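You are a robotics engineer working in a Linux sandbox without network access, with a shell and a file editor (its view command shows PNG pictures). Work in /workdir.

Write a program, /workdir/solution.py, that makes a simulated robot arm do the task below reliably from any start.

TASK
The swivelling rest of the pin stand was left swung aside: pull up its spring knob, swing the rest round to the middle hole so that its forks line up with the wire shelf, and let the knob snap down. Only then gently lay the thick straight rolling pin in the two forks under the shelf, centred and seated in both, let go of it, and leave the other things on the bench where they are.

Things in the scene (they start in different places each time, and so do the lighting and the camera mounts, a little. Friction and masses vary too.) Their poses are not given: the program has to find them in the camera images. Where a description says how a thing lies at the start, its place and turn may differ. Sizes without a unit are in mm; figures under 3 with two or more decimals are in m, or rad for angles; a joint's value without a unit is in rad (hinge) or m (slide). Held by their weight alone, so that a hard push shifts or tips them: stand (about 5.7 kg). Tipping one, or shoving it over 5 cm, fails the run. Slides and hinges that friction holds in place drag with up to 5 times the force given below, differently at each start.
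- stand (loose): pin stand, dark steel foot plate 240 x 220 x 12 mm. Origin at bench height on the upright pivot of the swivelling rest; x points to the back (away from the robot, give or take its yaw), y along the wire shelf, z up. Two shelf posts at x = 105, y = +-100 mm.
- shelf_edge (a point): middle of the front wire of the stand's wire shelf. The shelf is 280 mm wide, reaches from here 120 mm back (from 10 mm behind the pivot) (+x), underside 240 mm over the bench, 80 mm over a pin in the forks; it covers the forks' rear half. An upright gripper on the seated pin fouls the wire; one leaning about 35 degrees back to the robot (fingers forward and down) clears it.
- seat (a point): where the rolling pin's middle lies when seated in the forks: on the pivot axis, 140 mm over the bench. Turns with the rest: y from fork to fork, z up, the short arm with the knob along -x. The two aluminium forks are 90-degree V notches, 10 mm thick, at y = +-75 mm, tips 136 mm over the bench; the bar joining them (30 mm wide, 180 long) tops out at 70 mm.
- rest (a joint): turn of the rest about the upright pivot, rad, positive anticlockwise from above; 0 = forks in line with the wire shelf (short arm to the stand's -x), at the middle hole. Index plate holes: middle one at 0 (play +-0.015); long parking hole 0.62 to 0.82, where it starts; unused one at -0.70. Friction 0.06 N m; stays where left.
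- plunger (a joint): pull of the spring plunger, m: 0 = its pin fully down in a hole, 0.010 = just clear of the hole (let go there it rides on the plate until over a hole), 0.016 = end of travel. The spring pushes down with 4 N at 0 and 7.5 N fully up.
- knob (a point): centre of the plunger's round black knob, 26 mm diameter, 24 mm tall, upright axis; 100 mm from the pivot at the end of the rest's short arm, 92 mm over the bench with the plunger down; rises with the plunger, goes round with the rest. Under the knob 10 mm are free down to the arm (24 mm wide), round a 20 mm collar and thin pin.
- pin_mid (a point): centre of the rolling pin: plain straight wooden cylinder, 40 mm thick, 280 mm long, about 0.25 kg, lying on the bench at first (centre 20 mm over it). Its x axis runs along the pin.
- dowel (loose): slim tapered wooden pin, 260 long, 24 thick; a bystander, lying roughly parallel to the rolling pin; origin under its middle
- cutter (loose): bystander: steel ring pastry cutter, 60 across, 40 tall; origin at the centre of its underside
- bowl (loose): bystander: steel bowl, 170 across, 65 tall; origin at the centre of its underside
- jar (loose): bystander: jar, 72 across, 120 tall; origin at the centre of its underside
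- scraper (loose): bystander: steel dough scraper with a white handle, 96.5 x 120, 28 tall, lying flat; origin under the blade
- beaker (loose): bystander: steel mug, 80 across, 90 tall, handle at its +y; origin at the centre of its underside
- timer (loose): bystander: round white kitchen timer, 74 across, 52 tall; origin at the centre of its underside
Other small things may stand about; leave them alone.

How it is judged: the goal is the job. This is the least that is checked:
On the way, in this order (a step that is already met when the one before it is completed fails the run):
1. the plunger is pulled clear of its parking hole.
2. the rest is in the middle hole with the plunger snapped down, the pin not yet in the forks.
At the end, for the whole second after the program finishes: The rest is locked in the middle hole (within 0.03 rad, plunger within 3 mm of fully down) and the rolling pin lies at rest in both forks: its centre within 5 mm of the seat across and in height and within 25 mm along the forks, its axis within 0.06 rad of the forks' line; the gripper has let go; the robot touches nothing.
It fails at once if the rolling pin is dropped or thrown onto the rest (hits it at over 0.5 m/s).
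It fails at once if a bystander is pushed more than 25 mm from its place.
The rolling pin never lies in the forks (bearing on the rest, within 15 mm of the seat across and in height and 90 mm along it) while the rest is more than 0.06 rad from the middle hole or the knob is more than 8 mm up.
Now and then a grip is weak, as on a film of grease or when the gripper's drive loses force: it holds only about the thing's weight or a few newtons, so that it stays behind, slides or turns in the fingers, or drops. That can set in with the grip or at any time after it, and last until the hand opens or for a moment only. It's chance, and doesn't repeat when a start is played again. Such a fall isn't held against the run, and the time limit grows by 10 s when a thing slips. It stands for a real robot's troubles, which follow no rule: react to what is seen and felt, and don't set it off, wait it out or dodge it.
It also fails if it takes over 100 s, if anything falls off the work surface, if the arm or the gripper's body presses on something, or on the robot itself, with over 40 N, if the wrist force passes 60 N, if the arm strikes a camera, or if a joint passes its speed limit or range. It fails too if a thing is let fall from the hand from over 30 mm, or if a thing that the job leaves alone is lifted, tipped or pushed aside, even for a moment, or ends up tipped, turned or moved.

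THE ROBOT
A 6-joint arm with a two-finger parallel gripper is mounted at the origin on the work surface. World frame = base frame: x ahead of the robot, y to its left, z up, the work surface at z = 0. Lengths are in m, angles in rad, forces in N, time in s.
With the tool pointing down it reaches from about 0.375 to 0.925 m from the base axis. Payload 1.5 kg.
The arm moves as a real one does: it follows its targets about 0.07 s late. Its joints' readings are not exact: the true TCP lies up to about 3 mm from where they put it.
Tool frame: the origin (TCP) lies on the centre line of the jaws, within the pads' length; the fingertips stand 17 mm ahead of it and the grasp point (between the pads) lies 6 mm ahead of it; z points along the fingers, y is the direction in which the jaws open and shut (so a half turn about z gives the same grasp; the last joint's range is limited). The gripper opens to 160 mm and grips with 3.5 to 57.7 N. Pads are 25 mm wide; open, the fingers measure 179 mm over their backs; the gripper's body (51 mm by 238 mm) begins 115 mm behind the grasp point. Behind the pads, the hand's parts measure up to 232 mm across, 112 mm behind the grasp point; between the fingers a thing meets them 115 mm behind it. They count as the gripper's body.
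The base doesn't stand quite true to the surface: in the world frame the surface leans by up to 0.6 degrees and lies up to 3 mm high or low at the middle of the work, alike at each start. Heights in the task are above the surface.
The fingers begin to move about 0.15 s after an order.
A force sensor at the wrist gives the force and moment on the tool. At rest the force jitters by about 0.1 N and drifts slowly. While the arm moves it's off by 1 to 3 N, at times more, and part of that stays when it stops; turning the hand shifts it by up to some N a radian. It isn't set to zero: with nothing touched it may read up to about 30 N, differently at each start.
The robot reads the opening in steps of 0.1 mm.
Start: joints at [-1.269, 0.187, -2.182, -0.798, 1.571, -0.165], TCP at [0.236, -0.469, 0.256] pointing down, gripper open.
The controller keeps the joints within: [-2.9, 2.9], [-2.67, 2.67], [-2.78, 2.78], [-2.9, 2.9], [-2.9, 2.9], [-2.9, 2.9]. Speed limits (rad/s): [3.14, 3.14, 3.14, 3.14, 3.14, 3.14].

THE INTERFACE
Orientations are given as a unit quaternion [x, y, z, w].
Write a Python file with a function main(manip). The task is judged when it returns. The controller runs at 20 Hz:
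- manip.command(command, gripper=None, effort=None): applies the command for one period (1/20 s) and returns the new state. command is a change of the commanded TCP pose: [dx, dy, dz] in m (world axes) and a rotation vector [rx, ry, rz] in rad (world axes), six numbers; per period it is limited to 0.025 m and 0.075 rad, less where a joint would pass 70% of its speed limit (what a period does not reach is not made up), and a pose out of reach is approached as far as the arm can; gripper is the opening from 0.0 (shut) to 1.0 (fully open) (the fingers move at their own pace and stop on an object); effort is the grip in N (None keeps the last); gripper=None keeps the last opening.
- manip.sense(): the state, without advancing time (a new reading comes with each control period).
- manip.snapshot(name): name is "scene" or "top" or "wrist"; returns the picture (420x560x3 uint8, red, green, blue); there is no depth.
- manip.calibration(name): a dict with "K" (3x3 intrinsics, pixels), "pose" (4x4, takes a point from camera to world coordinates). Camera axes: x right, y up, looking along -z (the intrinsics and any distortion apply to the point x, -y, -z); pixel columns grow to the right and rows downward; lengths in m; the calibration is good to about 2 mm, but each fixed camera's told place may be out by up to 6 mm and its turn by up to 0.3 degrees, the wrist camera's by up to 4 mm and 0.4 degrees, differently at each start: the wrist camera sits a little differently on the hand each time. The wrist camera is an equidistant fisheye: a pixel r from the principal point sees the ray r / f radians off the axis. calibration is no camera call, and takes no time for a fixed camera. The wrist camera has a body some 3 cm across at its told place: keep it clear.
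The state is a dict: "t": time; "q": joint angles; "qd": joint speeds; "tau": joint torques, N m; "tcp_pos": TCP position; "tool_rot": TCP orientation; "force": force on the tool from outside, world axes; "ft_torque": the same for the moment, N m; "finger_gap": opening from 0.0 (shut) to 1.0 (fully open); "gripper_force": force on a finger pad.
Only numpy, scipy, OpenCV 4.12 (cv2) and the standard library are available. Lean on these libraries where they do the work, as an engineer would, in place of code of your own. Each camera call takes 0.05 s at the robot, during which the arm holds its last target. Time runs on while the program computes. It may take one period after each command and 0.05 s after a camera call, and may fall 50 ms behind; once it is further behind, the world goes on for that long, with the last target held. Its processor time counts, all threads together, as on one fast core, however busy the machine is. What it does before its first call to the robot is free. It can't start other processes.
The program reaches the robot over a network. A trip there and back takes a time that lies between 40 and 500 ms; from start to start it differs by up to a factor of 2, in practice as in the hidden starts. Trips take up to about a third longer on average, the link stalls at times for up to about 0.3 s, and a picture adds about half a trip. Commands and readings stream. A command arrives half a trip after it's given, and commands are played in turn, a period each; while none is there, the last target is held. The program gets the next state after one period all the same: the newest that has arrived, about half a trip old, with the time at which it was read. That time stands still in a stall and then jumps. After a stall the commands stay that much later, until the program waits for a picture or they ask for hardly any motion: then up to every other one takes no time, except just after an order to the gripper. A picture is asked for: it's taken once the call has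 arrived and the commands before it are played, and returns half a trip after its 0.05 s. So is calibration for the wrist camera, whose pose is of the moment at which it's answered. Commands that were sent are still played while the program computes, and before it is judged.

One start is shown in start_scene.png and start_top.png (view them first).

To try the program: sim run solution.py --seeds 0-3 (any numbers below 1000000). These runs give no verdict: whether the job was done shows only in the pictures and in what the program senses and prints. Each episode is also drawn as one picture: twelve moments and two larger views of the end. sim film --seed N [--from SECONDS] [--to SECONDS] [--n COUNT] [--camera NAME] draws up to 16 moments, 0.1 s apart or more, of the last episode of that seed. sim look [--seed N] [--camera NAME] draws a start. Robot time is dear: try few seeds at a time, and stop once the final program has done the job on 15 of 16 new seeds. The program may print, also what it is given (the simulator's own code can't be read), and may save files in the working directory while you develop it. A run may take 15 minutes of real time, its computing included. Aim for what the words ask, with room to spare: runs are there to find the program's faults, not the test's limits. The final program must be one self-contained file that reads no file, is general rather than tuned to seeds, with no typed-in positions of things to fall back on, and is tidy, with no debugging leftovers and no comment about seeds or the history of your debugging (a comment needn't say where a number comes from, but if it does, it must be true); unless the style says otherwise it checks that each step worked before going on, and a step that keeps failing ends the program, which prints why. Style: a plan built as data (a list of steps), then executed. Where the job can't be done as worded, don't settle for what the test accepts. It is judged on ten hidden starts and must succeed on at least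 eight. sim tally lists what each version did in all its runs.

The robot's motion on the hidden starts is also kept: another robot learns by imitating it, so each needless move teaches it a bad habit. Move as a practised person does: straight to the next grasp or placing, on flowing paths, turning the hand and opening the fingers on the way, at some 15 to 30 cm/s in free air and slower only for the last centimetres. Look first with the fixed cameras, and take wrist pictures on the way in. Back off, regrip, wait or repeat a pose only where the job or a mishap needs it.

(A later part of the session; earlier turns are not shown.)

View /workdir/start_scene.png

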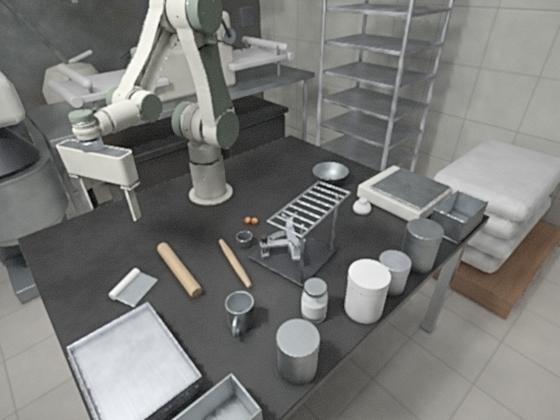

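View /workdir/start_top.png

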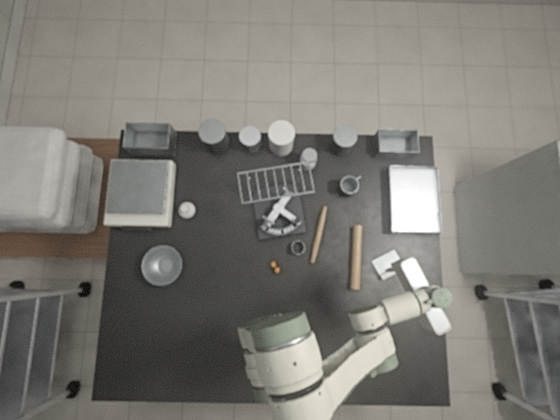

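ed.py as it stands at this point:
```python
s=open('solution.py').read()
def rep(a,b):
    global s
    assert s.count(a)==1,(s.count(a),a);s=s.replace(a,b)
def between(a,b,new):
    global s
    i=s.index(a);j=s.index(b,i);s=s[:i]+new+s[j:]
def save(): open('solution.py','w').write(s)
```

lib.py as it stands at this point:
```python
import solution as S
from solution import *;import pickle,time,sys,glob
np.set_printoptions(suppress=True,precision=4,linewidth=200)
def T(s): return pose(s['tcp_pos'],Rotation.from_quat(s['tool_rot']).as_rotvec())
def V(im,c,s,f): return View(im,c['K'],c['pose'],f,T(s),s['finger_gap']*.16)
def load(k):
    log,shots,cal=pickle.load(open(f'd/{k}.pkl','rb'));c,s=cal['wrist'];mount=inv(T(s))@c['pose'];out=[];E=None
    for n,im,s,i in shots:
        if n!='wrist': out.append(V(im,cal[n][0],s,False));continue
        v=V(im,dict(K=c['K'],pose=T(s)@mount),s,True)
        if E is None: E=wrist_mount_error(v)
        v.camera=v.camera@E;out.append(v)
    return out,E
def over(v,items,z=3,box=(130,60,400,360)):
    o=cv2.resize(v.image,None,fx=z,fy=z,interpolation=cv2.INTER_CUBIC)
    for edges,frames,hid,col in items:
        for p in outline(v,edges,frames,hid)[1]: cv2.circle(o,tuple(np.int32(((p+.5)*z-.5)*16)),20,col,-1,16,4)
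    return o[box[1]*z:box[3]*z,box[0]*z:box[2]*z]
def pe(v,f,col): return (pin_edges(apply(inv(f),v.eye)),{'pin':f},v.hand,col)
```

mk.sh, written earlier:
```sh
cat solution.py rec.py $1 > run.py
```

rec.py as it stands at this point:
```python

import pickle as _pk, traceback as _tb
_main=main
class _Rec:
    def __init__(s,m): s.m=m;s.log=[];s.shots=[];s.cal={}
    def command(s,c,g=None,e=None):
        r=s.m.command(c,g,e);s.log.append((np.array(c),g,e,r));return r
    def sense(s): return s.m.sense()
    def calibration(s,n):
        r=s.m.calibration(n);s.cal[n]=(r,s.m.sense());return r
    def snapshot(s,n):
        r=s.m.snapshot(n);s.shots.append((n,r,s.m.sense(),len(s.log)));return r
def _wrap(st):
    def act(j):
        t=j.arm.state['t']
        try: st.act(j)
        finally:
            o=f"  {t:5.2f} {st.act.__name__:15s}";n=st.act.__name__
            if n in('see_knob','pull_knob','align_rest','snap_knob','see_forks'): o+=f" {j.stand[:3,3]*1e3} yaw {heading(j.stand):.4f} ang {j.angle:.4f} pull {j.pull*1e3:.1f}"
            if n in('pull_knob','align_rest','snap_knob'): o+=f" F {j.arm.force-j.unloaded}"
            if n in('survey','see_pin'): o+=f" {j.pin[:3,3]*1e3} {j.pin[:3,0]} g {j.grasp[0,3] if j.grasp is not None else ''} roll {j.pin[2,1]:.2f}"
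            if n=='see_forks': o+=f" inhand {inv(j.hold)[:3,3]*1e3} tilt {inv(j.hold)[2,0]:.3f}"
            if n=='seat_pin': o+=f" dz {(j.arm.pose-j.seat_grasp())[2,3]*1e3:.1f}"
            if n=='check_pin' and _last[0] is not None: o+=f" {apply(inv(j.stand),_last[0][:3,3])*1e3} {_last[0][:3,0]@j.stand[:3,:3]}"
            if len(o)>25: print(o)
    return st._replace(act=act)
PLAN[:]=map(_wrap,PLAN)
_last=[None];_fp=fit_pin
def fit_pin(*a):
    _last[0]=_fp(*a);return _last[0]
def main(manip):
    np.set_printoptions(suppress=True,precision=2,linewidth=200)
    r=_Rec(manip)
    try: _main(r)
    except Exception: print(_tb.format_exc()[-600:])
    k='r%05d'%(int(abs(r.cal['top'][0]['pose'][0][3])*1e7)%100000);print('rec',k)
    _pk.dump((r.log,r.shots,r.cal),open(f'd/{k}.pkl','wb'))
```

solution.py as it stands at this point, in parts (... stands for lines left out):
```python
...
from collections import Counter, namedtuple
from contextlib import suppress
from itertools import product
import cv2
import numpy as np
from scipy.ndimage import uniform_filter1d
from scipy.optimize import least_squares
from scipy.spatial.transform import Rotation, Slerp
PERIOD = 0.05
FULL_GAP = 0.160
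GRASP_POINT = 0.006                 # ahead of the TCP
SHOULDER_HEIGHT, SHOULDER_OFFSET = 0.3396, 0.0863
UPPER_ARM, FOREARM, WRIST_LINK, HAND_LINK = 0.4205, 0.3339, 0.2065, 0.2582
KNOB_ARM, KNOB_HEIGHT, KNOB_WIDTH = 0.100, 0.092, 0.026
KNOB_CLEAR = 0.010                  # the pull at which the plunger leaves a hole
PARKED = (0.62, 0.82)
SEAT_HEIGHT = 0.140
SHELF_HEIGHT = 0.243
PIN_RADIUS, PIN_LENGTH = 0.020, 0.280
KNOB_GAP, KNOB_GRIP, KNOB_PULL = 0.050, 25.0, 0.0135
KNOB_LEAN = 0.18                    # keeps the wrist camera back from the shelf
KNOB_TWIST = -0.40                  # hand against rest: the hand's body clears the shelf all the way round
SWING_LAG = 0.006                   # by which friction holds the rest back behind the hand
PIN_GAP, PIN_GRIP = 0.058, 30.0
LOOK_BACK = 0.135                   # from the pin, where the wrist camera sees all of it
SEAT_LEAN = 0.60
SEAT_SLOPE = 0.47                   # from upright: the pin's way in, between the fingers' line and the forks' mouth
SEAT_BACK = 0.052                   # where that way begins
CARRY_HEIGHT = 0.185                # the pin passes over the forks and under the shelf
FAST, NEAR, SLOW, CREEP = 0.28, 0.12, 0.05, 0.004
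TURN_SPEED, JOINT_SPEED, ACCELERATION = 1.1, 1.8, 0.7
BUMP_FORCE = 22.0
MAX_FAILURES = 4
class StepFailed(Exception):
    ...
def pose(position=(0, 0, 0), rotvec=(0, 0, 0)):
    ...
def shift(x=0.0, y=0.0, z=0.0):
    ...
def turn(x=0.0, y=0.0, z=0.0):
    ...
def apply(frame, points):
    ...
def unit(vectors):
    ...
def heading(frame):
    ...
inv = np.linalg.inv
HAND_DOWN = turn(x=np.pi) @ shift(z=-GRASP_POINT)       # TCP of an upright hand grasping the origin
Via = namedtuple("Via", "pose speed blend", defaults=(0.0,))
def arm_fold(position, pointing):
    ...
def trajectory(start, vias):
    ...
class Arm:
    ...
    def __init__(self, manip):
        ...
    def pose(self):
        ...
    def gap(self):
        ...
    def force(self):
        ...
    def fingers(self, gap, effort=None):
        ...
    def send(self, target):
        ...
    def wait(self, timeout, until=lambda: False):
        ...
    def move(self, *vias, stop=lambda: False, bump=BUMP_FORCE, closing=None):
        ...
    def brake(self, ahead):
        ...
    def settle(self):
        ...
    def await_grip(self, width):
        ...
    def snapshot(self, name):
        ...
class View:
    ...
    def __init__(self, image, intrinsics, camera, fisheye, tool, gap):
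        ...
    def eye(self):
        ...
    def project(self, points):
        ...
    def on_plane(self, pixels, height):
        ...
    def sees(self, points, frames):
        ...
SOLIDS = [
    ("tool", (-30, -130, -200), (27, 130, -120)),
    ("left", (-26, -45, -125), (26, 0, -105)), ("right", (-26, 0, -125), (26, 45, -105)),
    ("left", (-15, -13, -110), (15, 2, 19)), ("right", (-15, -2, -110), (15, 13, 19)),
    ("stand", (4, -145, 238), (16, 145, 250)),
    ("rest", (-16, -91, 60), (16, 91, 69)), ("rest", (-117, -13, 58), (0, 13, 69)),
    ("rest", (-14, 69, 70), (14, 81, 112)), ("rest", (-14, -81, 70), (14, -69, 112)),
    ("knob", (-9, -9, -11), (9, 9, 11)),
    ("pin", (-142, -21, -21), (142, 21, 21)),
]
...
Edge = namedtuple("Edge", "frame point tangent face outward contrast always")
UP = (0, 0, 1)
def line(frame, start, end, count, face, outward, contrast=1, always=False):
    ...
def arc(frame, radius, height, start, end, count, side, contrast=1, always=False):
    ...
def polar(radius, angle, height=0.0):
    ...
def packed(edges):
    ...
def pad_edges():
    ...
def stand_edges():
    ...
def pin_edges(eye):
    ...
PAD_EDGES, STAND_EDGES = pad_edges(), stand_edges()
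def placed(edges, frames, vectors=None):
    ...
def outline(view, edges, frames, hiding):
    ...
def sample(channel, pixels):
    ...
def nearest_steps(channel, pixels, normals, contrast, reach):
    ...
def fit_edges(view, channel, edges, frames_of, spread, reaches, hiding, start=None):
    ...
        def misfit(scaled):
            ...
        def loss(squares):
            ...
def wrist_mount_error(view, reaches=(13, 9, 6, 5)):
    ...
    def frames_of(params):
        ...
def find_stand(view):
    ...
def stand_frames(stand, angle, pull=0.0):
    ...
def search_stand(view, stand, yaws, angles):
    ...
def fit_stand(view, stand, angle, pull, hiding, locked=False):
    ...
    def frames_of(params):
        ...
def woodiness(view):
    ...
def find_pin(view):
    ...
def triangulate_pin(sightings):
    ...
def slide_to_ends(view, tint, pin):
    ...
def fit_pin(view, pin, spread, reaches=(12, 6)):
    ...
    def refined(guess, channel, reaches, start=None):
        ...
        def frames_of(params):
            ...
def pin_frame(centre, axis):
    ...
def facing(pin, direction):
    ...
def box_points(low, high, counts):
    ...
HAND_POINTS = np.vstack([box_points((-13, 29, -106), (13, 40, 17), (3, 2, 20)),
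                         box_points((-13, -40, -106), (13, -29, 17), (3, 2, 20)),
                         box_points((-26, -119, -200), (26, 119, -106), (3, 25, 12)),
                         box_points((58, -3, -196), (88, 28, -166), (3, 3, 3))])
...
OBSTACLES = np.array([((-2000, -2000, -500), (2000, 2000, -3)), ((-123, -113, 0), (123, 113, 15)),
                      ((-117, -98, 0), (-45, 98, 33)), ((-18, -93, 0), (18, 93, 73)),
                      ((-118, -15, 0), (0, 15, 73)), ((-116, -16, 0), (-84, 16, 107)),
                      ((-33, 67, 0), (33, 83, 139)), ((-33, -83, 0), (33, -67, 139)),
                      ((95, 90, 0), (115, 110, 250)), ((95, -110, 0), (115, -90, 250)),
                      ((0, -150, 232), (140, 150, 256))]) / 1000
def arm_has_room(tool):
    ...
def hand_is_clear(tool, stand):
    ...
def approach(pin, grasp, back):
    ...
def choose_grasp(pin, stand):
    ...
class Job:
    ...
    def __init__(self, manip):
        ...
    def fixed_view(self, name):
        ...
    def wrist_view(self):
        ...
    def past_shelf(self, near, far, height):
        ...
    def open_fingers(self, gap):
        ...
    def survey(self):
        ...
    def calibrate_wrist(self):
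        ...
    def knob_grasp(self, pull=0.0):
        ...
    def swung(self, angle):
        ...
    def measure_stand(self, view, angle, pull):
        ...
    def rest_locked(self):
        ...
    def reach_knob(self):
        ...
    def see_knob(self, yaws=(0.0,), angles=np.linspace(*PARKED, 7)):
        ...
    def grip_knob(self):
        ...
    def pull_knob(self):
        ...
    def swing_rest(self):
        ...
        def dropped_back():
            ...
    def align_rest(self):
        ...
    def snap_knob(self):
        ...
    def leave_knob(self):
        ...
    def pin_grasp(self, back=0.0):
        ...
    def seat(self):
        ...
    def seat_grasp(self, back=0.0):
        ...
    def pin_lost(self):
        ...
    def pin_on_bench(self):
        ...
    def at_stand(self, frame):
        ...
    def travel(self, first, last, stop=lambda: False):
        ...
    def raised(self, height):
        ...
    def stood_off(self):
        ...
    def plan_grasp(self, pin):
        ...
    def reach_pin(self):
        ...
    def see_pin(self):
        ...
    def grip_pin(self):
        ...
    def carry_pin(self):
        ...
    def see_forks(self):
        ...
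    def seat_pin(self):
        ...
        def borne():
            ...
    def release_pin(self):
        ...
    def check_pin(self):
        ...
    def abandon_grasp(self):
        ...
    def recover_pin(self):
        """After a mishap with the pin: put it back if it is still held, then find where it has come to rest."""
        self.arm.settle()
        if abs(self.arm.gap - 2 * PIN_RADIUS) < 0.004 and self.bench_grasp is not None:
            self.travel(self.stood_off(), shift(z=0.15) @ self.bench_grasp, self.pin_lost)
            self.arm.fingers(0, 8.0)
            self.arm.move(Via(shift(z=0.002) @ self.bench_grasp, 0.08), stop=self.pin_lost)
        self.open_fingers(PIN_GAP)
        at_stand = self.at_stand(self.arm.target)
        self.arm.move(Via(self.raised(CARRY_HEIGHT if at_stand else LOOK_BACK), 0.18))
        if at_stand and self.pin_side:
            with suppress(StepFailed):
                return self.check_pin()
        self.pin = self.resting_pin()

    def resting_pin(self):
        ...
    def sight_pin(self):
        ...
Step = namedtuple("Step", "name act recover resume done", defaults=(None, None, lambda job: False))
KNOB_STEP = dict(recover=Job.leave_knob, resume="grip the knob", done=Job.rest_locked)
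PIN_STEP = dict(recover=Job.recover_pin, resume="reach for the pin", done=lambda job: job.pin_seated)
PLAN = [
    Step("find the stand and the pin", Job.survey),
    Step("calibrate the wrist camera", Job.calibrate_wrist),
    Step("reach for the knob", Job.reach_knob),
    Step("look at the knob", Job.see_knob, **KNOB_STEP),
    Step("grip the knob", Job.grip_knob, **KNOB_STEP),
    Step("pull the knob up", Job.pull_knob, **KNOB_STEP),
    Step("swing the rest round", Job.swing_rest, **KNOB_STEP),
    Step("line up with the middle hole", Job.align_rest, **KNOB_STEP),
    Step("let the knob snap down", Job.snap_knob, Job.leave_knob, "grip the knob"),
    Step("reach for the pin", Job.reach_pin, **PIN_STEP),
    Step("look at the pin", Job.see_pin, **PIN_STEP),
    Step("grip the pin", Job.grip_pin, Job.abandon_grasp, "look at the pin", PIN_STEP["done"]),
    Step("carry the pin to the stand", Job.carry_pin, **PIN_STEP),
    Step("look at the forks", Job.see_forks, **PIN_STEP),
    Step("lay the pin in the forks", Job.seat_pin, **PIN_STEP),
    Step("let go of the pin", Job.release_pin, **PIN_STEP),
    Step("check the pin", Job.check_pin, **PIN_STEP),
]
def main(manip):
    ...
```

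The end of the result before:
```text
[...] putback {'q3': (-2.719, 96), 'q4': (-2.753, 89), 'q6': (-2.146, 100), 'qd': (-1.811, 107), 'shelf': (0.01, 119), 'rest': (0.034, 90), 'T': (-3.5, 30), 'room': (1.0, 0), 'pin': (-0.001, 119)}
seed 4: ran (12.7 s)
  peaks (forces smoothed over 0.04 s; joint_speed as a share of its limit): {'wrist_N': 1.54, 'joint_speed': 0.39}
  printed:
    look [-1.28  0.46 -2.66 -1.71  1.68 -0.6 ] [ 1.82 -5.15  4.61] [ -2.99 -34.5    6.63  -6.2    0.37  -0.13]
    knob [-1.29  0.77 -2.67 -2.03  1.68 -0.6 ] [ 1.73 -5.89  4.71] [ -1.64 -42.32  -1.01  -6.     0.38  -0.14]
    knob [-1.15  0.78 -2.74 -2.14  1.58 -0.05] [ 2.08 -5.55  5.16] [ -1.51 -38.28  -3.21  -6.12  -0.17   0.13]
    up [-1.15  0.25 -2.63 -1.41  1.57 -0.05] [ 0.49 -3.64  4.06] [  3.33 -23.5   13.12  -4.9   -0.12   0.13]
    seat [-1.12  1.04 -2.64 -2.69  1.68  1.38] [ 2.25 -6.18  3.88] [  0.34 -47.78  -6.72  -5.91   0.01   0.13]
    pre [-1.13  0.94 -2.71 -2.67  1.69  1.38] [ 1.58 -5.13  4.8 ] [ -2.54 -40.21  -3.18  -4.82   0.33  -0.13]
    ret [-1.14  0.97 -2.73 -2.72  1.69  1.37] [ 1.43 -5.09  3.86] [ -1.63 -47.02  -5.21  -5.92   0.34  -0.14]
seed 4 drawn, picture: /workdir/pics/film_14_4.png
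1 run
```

```bash
cd /workdir; python3 - <<'E'
from ed import *
rep('''            self.travel(self.stood_off(), shift(z=0.15)''','''            self.arm.move(Via(self.raised(CARRY_HEIGHT), NEAR))
            self.travel(self.stood_off(), shift(z=0.15)''')
save()
r=open('rec.py').read()
r=r.replace("        try: st.act(j)\n","        try: st.act(j)\n        except StepFailed:\n            _dump(j.manip);raise\n")
i=r.index("    k='r%05d'");r=r[:i]+"    _dump(r)\ndef _dump(r):\n"+r[i:]
r=r.replace("            if len(o)>25","            if n=='release_pin': o+=f\" press {max(np.linalg.norm(l[3]['force']-j.arm.force) for l in j.manip.log[-40:]):.1f}\"\n            if len(o)>25")
open('rec.py','w').write(r)
E
sh mk.sh; sim run run.py --seeds 7-12
```

```text
seed 7: ran (21.08 s, 0.4 s of it while the program computed)
  peaks (forces smoothed over 0.04 s; joint_speed as a share of its limit): {'wrist_N': 10.17, 'joint_speed': 0.46}
  printed:
       0.00 survey          [ 579.32 -285.67   20.  ] [-0.93  0.37  0.  ] g  roll 0.00
       3.87 see_knob        [688.59 124.65  -5.41] yaw 0.0073 ang 0.6848 pull 0.4
       5.86 pull_knob       [688.12 125.47  -7.03] yaw 0.0111 ang 0.6834 pull 21.4 F [ 3.21  1.45 -7.19]
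       8.02 align_rest      [688.91 125.37  -6.42] yaw 0.0058 ang 0.0061 pull 16.9 F [ 7.64 -0.16 -7.37]
       8.43 snap_knob       [688.63 125.48  -6.64] yaw 0.0089 ang 0.0061 pull 3.2 F [ 1.58  0.13 -0.2 ]
      11.33 see_pin         [ 576.98 -284.     15.55] [ 0.93 -0.36 -0.  ] g 0.0 roll 0.00
      16.03 see_forks       [691.09 125.57  -5.9 ] yaw 0.0093 ang 0.0061 pull 3.2 inhand [ 0. -0.  6.] tilt -0.000
      16.49 seat_pin        dz 0.9
      18.06 release_pin     press 4.0
      19.21 check_pin       [  1.81   2.37 138.71] [-0.01 -1.    0.02]
    Done: the rest is locked and the pin lies in its forks.
    rec r38436
seed 8: ran (23.82 s, 0.33 s of it while the program computed)
  peaks (forces smoothed over 0.04 s; joint_speed as a share of its limit): {'wrist_N': 10.19, 'joint_speed': 0.49}
  printed:
       0.00 survey          [ 394.83 -233.52   20.  ] [-0.96  0.28  0.  ] g  roll 0.00
       4.02 see_knob        [579.79 198.71  -5.03] yaw 0.2675 ang 0.7930 pull -5.7
       6.16 pull_knob       [579.18 198.69  -5.84] yaw 0.2685 ang 0.7849 pull 13.9 F [ 3.36 -0.8  -7.72]
       8.63 align_rest      [580.57 198.62  -3.74] yaw 0.2677 ang -0.0039 pull 12.5 F [ 3.46 -0.61 -7.55]
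      10.44 snap_knob       [580.36 197.26  -4.27] yaw 0.2656 ang -0.0012 pull -0.2 F [-1.95 -1.6  -0.27]
      13.56 see_pin         [ 397.58 -227.47   17.16] [ 0.96 -0.27 -0.  ] g 0.0 roll 0.00
      18.28 see_forks       [583.05 197.9   -4.32] yaw 0.2650 ang -0.0012 pull -0.2 inhand [ 0. -0.  6.] tilt -0.000
      18.79 seat_pin        dz 0.9
      20.65 release_pin     press 7.3
      21.83 check_pin       [ -0.94   1.95 138.99] [ 0. -1.  0.]
    Done: the rest is locked and the pin lies in its forks.
    rec r91404
seed 9: ran (23.59 s, 0.33 s of it while the program computed)
  peaks (forces smoothed over 0.04 s; joint_speed as a share of its limit): {'wrist_N': 9.79, 'joint_speed': 0.45}
  printed:
       0.00 survey          [ 517.39 -320.99   20.  ] [0.03 1.   0.  ] g  roll 0.00
       4.24 see_knob        [592.97 196.91  -5.33] yaw 0.2491 ang 0.7714 pull -1.3
       6.47 pull_knob       [592.37 196.92  -5.98] yaw 0.2520 ang 0.7700 pull 13.6 F [ 3.66  1.45 -7.94]
       9.03 align_rest      [593.45 197.24  -3.8 ] yaw 0.2556 ang 0.0037 pull 12.2 F [ 6.98  0.64 -7.71]
       9.64 snap_knob       [593.01 197.47  -4.28] yaw 0.2596 ang 0.0007 pull -2.4 F [ 1.25 -0.67 -0.16]
      13.04 see_pin         [ 516.48 -322.65   17.17] [-0.02 -1.    0.01] g 0.0 roll 0.00
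      18.22 see_forks       [594.25 196.93  -4.21] yaw 0.2588 ang 0.0007 pull -2.4 inhand [ 0. -0.  6.] tilt -0.000
      18.76 seat_pin        dz 1.3
      20.28 release_pin     press 5.4
      21.58 check_pin       [ -1.01   2.04 139.2 ] [ 0. -1. -0.]
    Done: the rest is locked and the pin lies in its forks.
    rec r37806
seed 10: ran (23.71 s, 0.26 s of it while the program computed)
  peaks (forces smoothed over 0.04 s; joint_speed as a share of its limit): {'wrist_N': 11.09, 'joint_speed': 0.45}
  printed:
       0.00 survey          [ 572.83 -183.9    20.  ] [-0.12  0.99  0.  ] g  roll 0.00
       4.50 see_knob        [653.82 218.38  -4.28] yaw -0.0228 ang 0.7207 pull -2.5
       6.77 pull_knob       [653.22 218.3   -4.42] yaw -0.0243 ang 0.7254 pull 12.1 F [ 4.5   1.86 -7.57]
       9.22 align_rest      [653.85 218.93  -4.07] yaw -0.0235 ang 0.0064 pull 10.6 F [ 7.28  1.31 -7.5 ]
       9.79 snap_knob       [653.52 218.98  -4.14] yaw -0.0236 ang 0.0078 pull 0.1 F [-0.89  0.86 -0.11]
      12.90 see_pin         [ 581.08 -186.22   15.66] [ 0.14 -0.99  0.  ] g 0.0 roll 0.00
      17.69 see_forks       [654.68 217.93  -4.45] yaw -0.0237 ang 0.0078 pull 0.1 inhand [ 0. -0.  6.] tilt -0.000
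      18.27 seat_pin        dz -0.5
      20.35 release_pin     press 9.6
      21.65 check_pin       [ -0.11   2.34 139.05] [-0.01 -1.    0.02]
    Done: the rest is locked and the pin lies in its forks.
    rec r54189
seed 11: ran (23.47 s, 0.31 s of it while the program computed)
  peaks (forces smoothed over 0.04 s; joint_speed as a share of its limit): {'wrist_N': 13.07, 'joint_speed': 0.47}
  printed:
       0.00 survey          [ 509.01 -109.55   20.  ] [ 0.01 -1.    0.  ] g  roll 0.00
       4.41 see_knob        [643.95 252.37  -4.19] yaw -0.0762 ang 0.6481 pull -3.2
       6.53 pull_knob       [643.6  252.59  -4.87] yaw -0.0771 ang 0.6477 pull 12.0 F [ 4.8   1.   -7.62]
       8.68 align_rest      [643.49 252.89  -4.04] yaw -0.0794 ang 0.0040 pull 10.2 F [ 6.52 -0.03 -7.09]
       9.94 snap_knob       [644.11 252.83  -3.79] yaw -0.0784 ang 0.0016 pull -3.5 F [-0.68 -0.19 -0.06]
      12.89 see_pin         [ 520.44 -110.16   15.43] [ 0.02 -1.    0.  ] g 0.0 roll 0.00
      17.46 see_forks       [645.56 251.76  -4.45] yaw -0.0783 ang 0.0016 pull -3.5 inhand [ 0. -0.  6.] tilt -0.000
      18.00 seat_pin        dz -0.8
      20.23 release_pin     press 14.0
      21.48 check_pin       [ -0.46   2.48 138.87] [ 0.   -1.    0.01]
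    Done: the rest is locked and the pin lies in its forks.
    rec r05199
seed 12: ran (22.71 s, 0.23 s of it while the program computed)
  peaks (forces smoothed over 0.04 s; joint_speed as a share of its limit): {'wrist_N': 11.05, 'joint_speed': 0.55}
  printed:
       0.00 survey          [ 512.01 -367.58   20.  ] [-0.97 -0.26  0.  ] g  roll 0.00
       3.80 see_knob        [541.04 133.58  -3.04] yaw -0.0036 ang 0.6909 pull -0.3
       5.88 pull_knob       [540.27 133.97  -3.78] yaw -0.0026 ang 0.6861 pull 10.9 F [ 3.45  0.15 -7.67]
       8.12 align_rest      [541.67 134.79  -3.39] yaw -0.0005 ang 0.0021 pull 14.2 F [ 6.69 -0.28 -7.31]
       9.30 snap_knob       [541.57 134.5   -3.38] yaw 0.0000 ang -0.0124 pull -2.8 F [-0.84 -0.07 -0.03]
      12.64 see_pin         [ 513.48 -373.87   16.5 ] [ 0.96  0.28 -0.01] g 0.0 roll 0.00
      17.59 see_forks       [541.32 132.22  -3.09] yaw 0.0002 ang -0.0124 pull -2.8 inhand [ 0. -0.  6.] tilt -0.000
      18.09 seat_pin        dz 1.6
      19.58 release_pin     press 8.0
      20.80 check_pin       [  2.5   -1.38 137.77] [-0.    1.    0.01]
    Done: the rest is locked and the pin lies in its forks.
    rec r72723
seed 7 drawn, picture: /workdir/pics/film_20_7.png
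seed 8 drawn, picture: /workdir/pics/film_20_8.png
seed 9 drawn, picture: /workdir/pics/film_20_9.png
seed 10 drawn, picture: /workdir/pics/film_20_10.png
seed 11 drawn, picture: /workdir/pics/film_20_11.png
seed 12 drawn, picture: /workdir/pics/film_20_12.png
6 run
```

```bash
cd /workdir; cat > off4.py <<'E'
from lib import *
rng=np.random.default_rng(0);ims=[]
for k in sys.argv[1:] or [f[2:-4] for f in sorted(glob.glob('d/r*.pkl')) if 'r89189' not in f]:
    vs,E=load(k);e=wrist_mount_error(vs[2],(4,))
    for v in vs[2:]:
        if v.fisheye: v.camera=v.camera@e
    st=find_stand(vs[0]);st,a=search_stand(vs[2],st,[0],np.linspace(.62,.82,7));st,a,p=fit_stand(vs[2],st,a,0,vs[2].hand);st,a1,p=fit_stand(vs[3],st,a,.01,vs[3].hand);o=f'{k} {a:.4f} {a1:.4f}'
    rel=lambda v:inv(st)@v.hand['tool']
    for v in vs[4:]:
        if not v.fisheye or v.hand['tool'][2,3]>.12: break
        kin=a1+heading(rel(v))-heading(rel(vs[3]))
        r=np.array([fit_stand(v,st@pose(rng.normal(0,.001,3),(0,0,rng.normal(0,.005))),0,.005,v.hand)[1:] for _ in range(4)])
        o+=f' | kin {kin*1e3:5.1f} vis {r[:,0].mean()*1e3:5.1f}±{r[:,0].std()*1e3:3.1f} p {r[:,1].mean()*1e3:4.1f}'
        s2,a,p=fit_stand(v,st,0,.005,v.hand);fr=stand_frames(s2,a,p);ims.append(over(v,[(STAND_EDGES,fr,{**fr,**v.hand},(255,0,0))],2,(50,0,400,310)))
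    print(o)
ims=ims[:9]
while len(ims)%3: ims.append(ims[0]*0)
cv2.imwrite('a.png',np.vstack([np.hstack(ims[i:i+3]) for i in range(0,len(ims),3)])[...,::-1])
E
python3 off4.py; python3 off4.py r72723 r05199 r91404 >/dev/null
```

View /workdir/a.png

```text
r05199 0.6481 0.6488 | kin  -2.8 vis   9.8±0.3 p 10.2 | kin -11.0 vis   4.4±0.3 p 10.1 | kin -12.7 vis   1.1±0.3 p -3.6
r29875 0.6258 0.6267 | kin  -6.9 vis  -0.4±0.7 p 12.8 | kin  -7.4 vis  -0.3±0.0 p -0.8
r37806 0.7718 0.7694 | kin  -6.0 vis   4.0±0.5 p 12.4 | kin  -7.7 vis   0.4±1.8 p -2.3
r38436 0.6848 0.6834 | kin  -5.0 vis   5.8±1.2 p 16.9 | kin  -6.6 vis   5.8±1.3 p  2.6
r45557 0.8175 0.8156 | kin  -4.9 vis   3.0±0.4 p 11.2 | kin  -6.2 vis   2.4±0.3 p -2.7
r54189 0.7204 0.7256 | kin  -3.6 vis   8.6±1.0 p  8.6 | kin  -5.3 vis   7.5±0.2 p -0.3
r57814 0.7415 0.7370 | kin  -3.8 vis  -1.2±0.4 p 10.3 | kin  -4.4 vis  -0.6±0.3 p -2.3
r58912 0.6455 0.6469 | kin  -3.1 vis  -1.5±0.6 p 16.4 | kin  -3.8 vis  -3.6±1.4 p  1.7
r67472 0.7413 0.7480 | kin  -4.5 vis   1.7±0.3 p 11.2 | kin  -5.3 vis  -1.5±0.6 p -2.6
r72723 0.6917 0.6918 | kin   1.0 vis   7.7±3.0 p 13.7 | kin  -9.8 vis   1.3±0.5 p 13.6 | kin -10.5 vis  -3.0±5.1 p  0.2
r91404 0.7935 0.7844 | kin  -5.1 vis  -8.8±0.4 p 11.9 | kin   2.4 vis  -8.1±0.5 p 11.9 | kin  10.7 vis  -5.8±1.1 p 11.6 | kin  11.7 vis  -1.3±0.8 p  9.1
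r96913 0.7830 0.7815 | kin  -4.5 vis  -2.1±0.5 p 12.3 | kin  -5.0 vis   0.3±0.6 p -2.2
```

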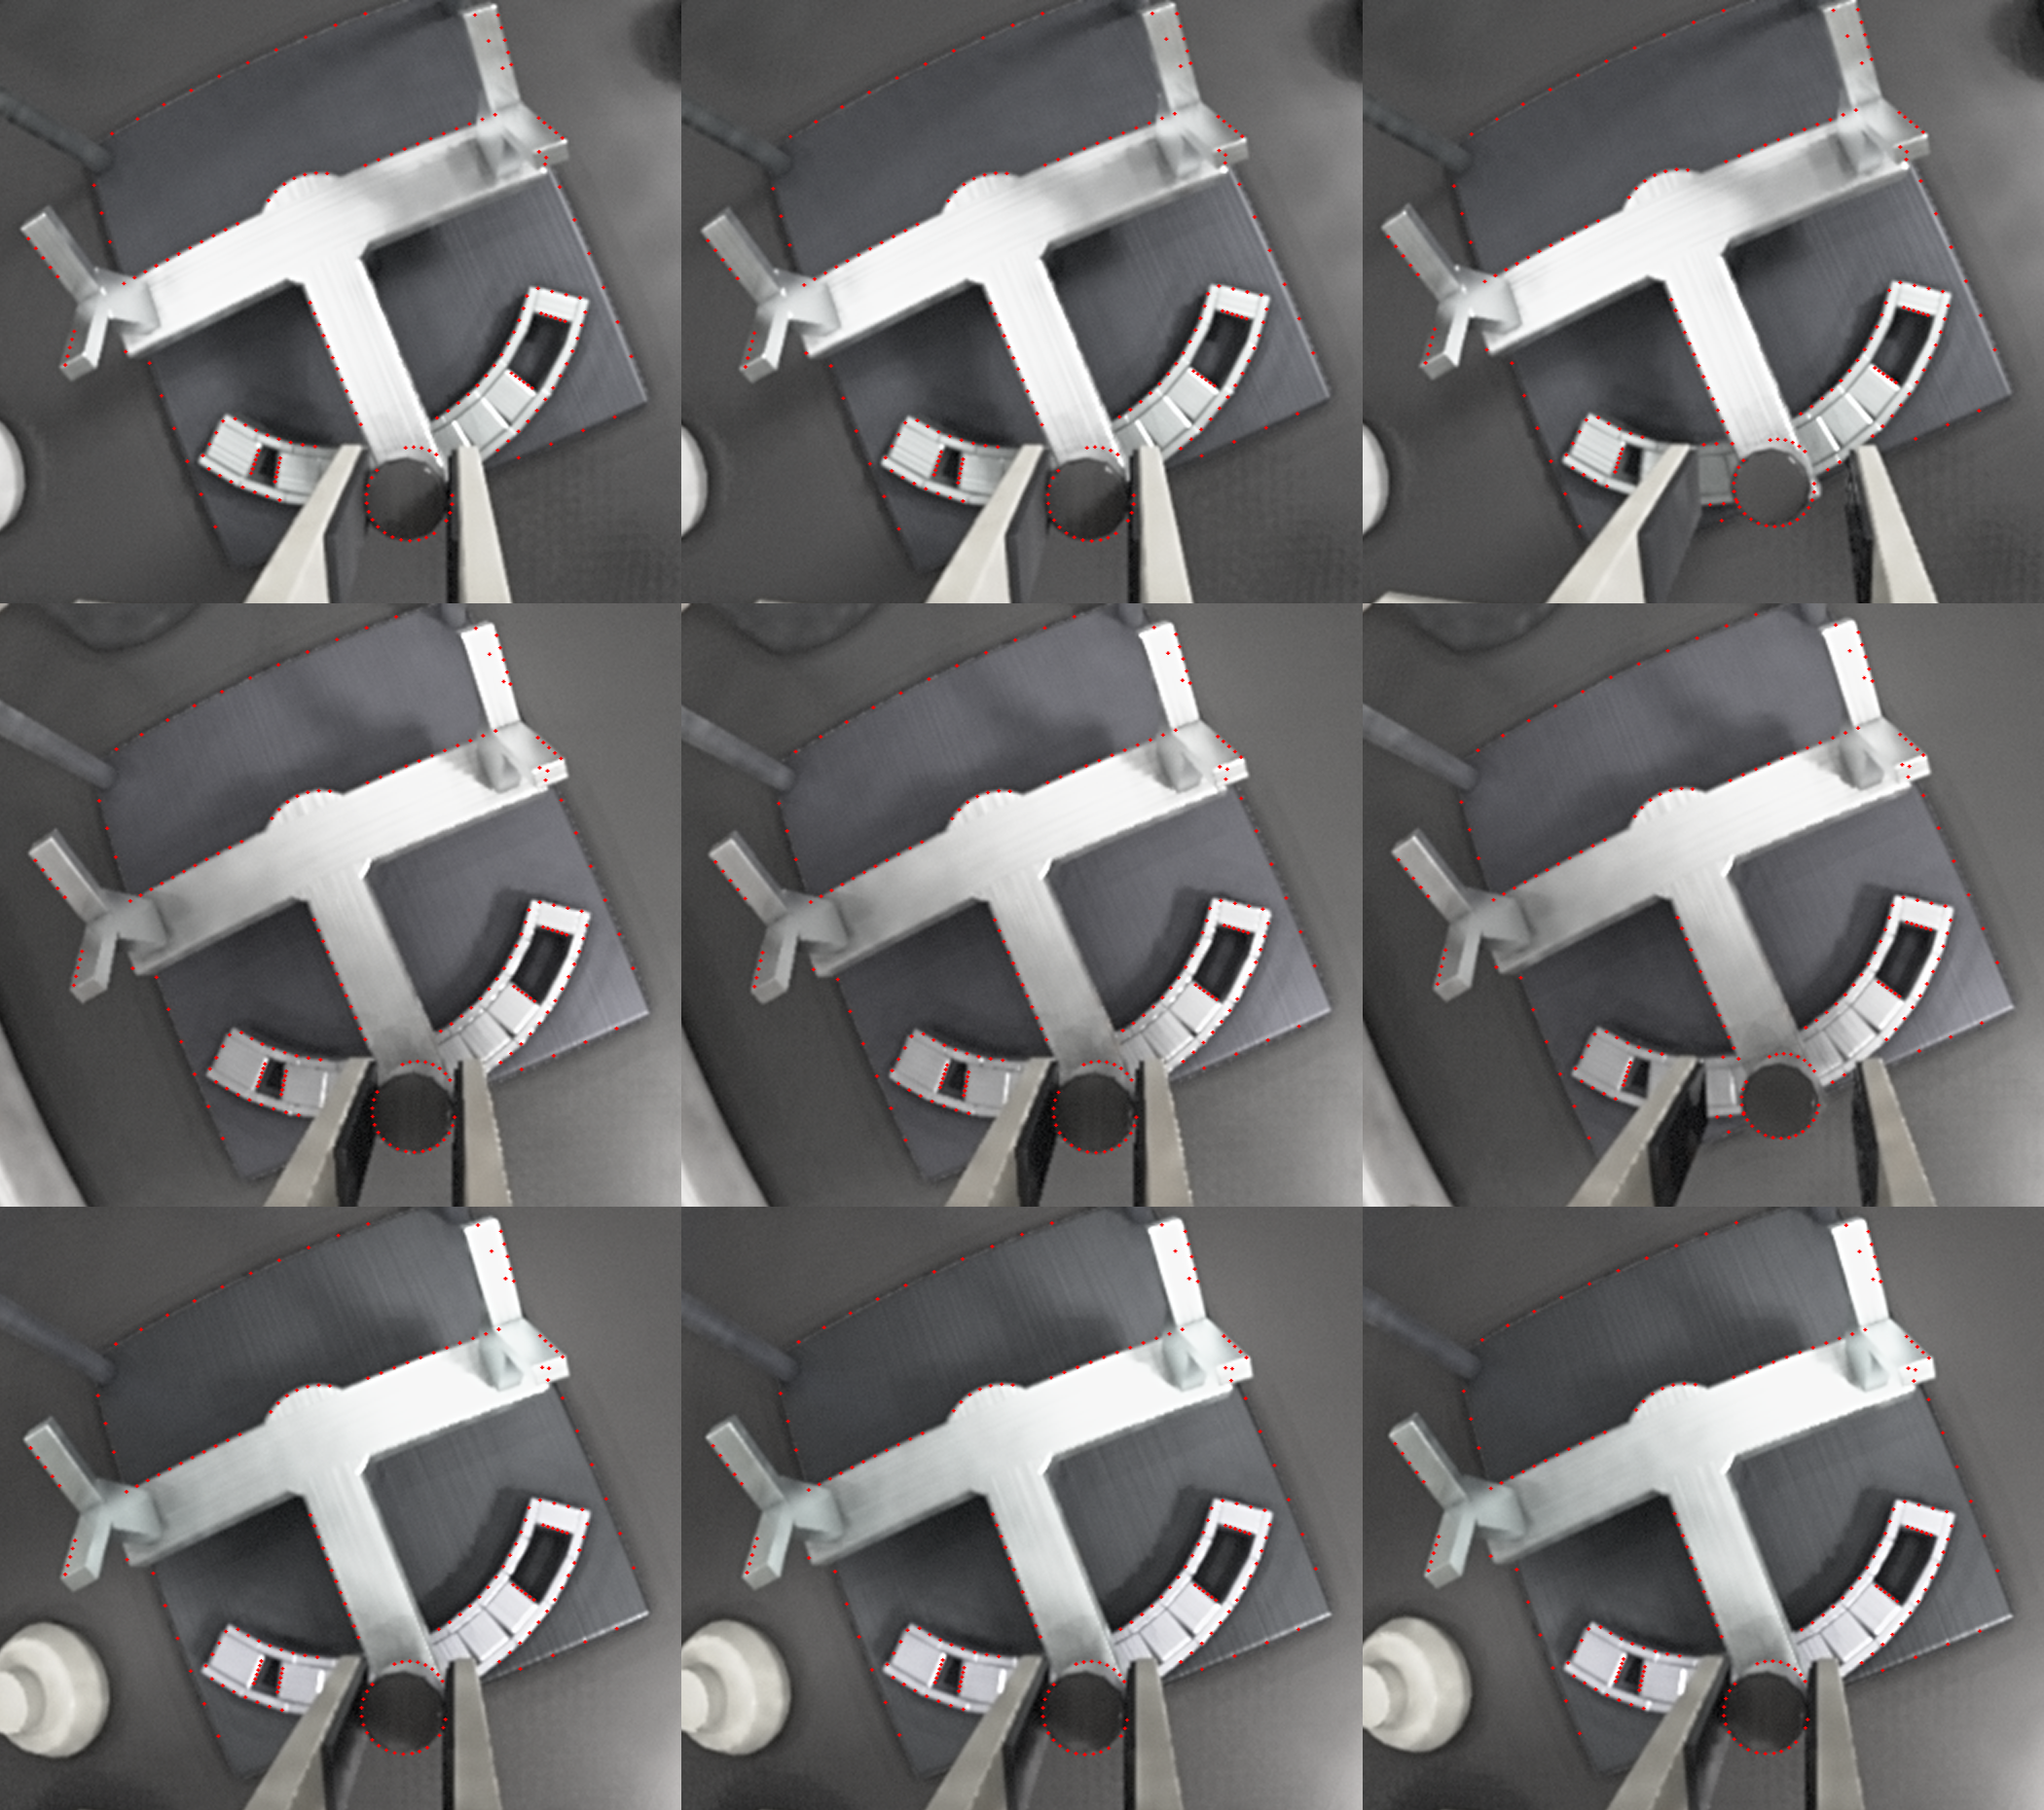

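```bash
cd /workdir; cat > cache.py <<'E'
from lib import *
D=[]
for k in [f[2:-4] for f in sorted(glob.glob('d/r*.pkl')) if 'r89189' not in f]:
    vs,E=load(k);e=wrist_mount_error(vs[2],(4,))
    for v in vs[2:]:
        if v.fisheye: v.camera=v.camera@e
    st=find_stand(vs[0]);st,a=search_stand(vs[2],st,[0],np.linspace(.62,.82,7));st,a,p=fit_stand(vs[2],st,a,0,vs[2].hand);L=[('look',vs[2],st,a,0)];st,a,p=fit_stand(vs[3],st,a,.01,vs[3].hand);L+=[('pull',vs[3],st,a,.0125)]
    for v in vs[4:]:
        if not v.fisheye or v.hand['tool'][2,3]>.12: break
        s2,a,p=fit_stand(v,st,0,.005,v.hand);op=np.linalg.norm(v.hand['left'][:3,3]-v.hand['right'][:3,3])>.03
        L+=[('snap' if op else 'align',v,s2,a,0 if op else .0125)]
    D.append((k,L))
pickle.dump(D,open('d/cache.pk','wb'))
rows=[]
for k,L in D:
    r=[]
    for n,v,st,a,p in (L[0],L[-2],L[-1]):
        c=v.project(apply(stand_frames(st,a,0)['knob'],(0,0,.012)));im=cv2.resize(cv2.getRectSubPix(v.image,(72,72),tuple(map(float,c))),None,fx=4,fy=4,interpolation=cv2.INTER_CUBIC)
        for q in v.project(apply(stand_frames(st,a,0)['knob'],[polar(.0127,t,.012) for t in np.arange(0,6.28,.3)])): cv2.circle(im,tuple(np.int32((q-c+36)*4)),1,(255,0,0),-1)
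        r.append(im)
    rows.append(np.hstack(r))
cv2.imwrite('a.png',np.vstack([np.hstack(rows[i:i+2]) for i in range(0,12,2)])[...,::-1])
E
python3 cache.py
```

View /workdir/a.png

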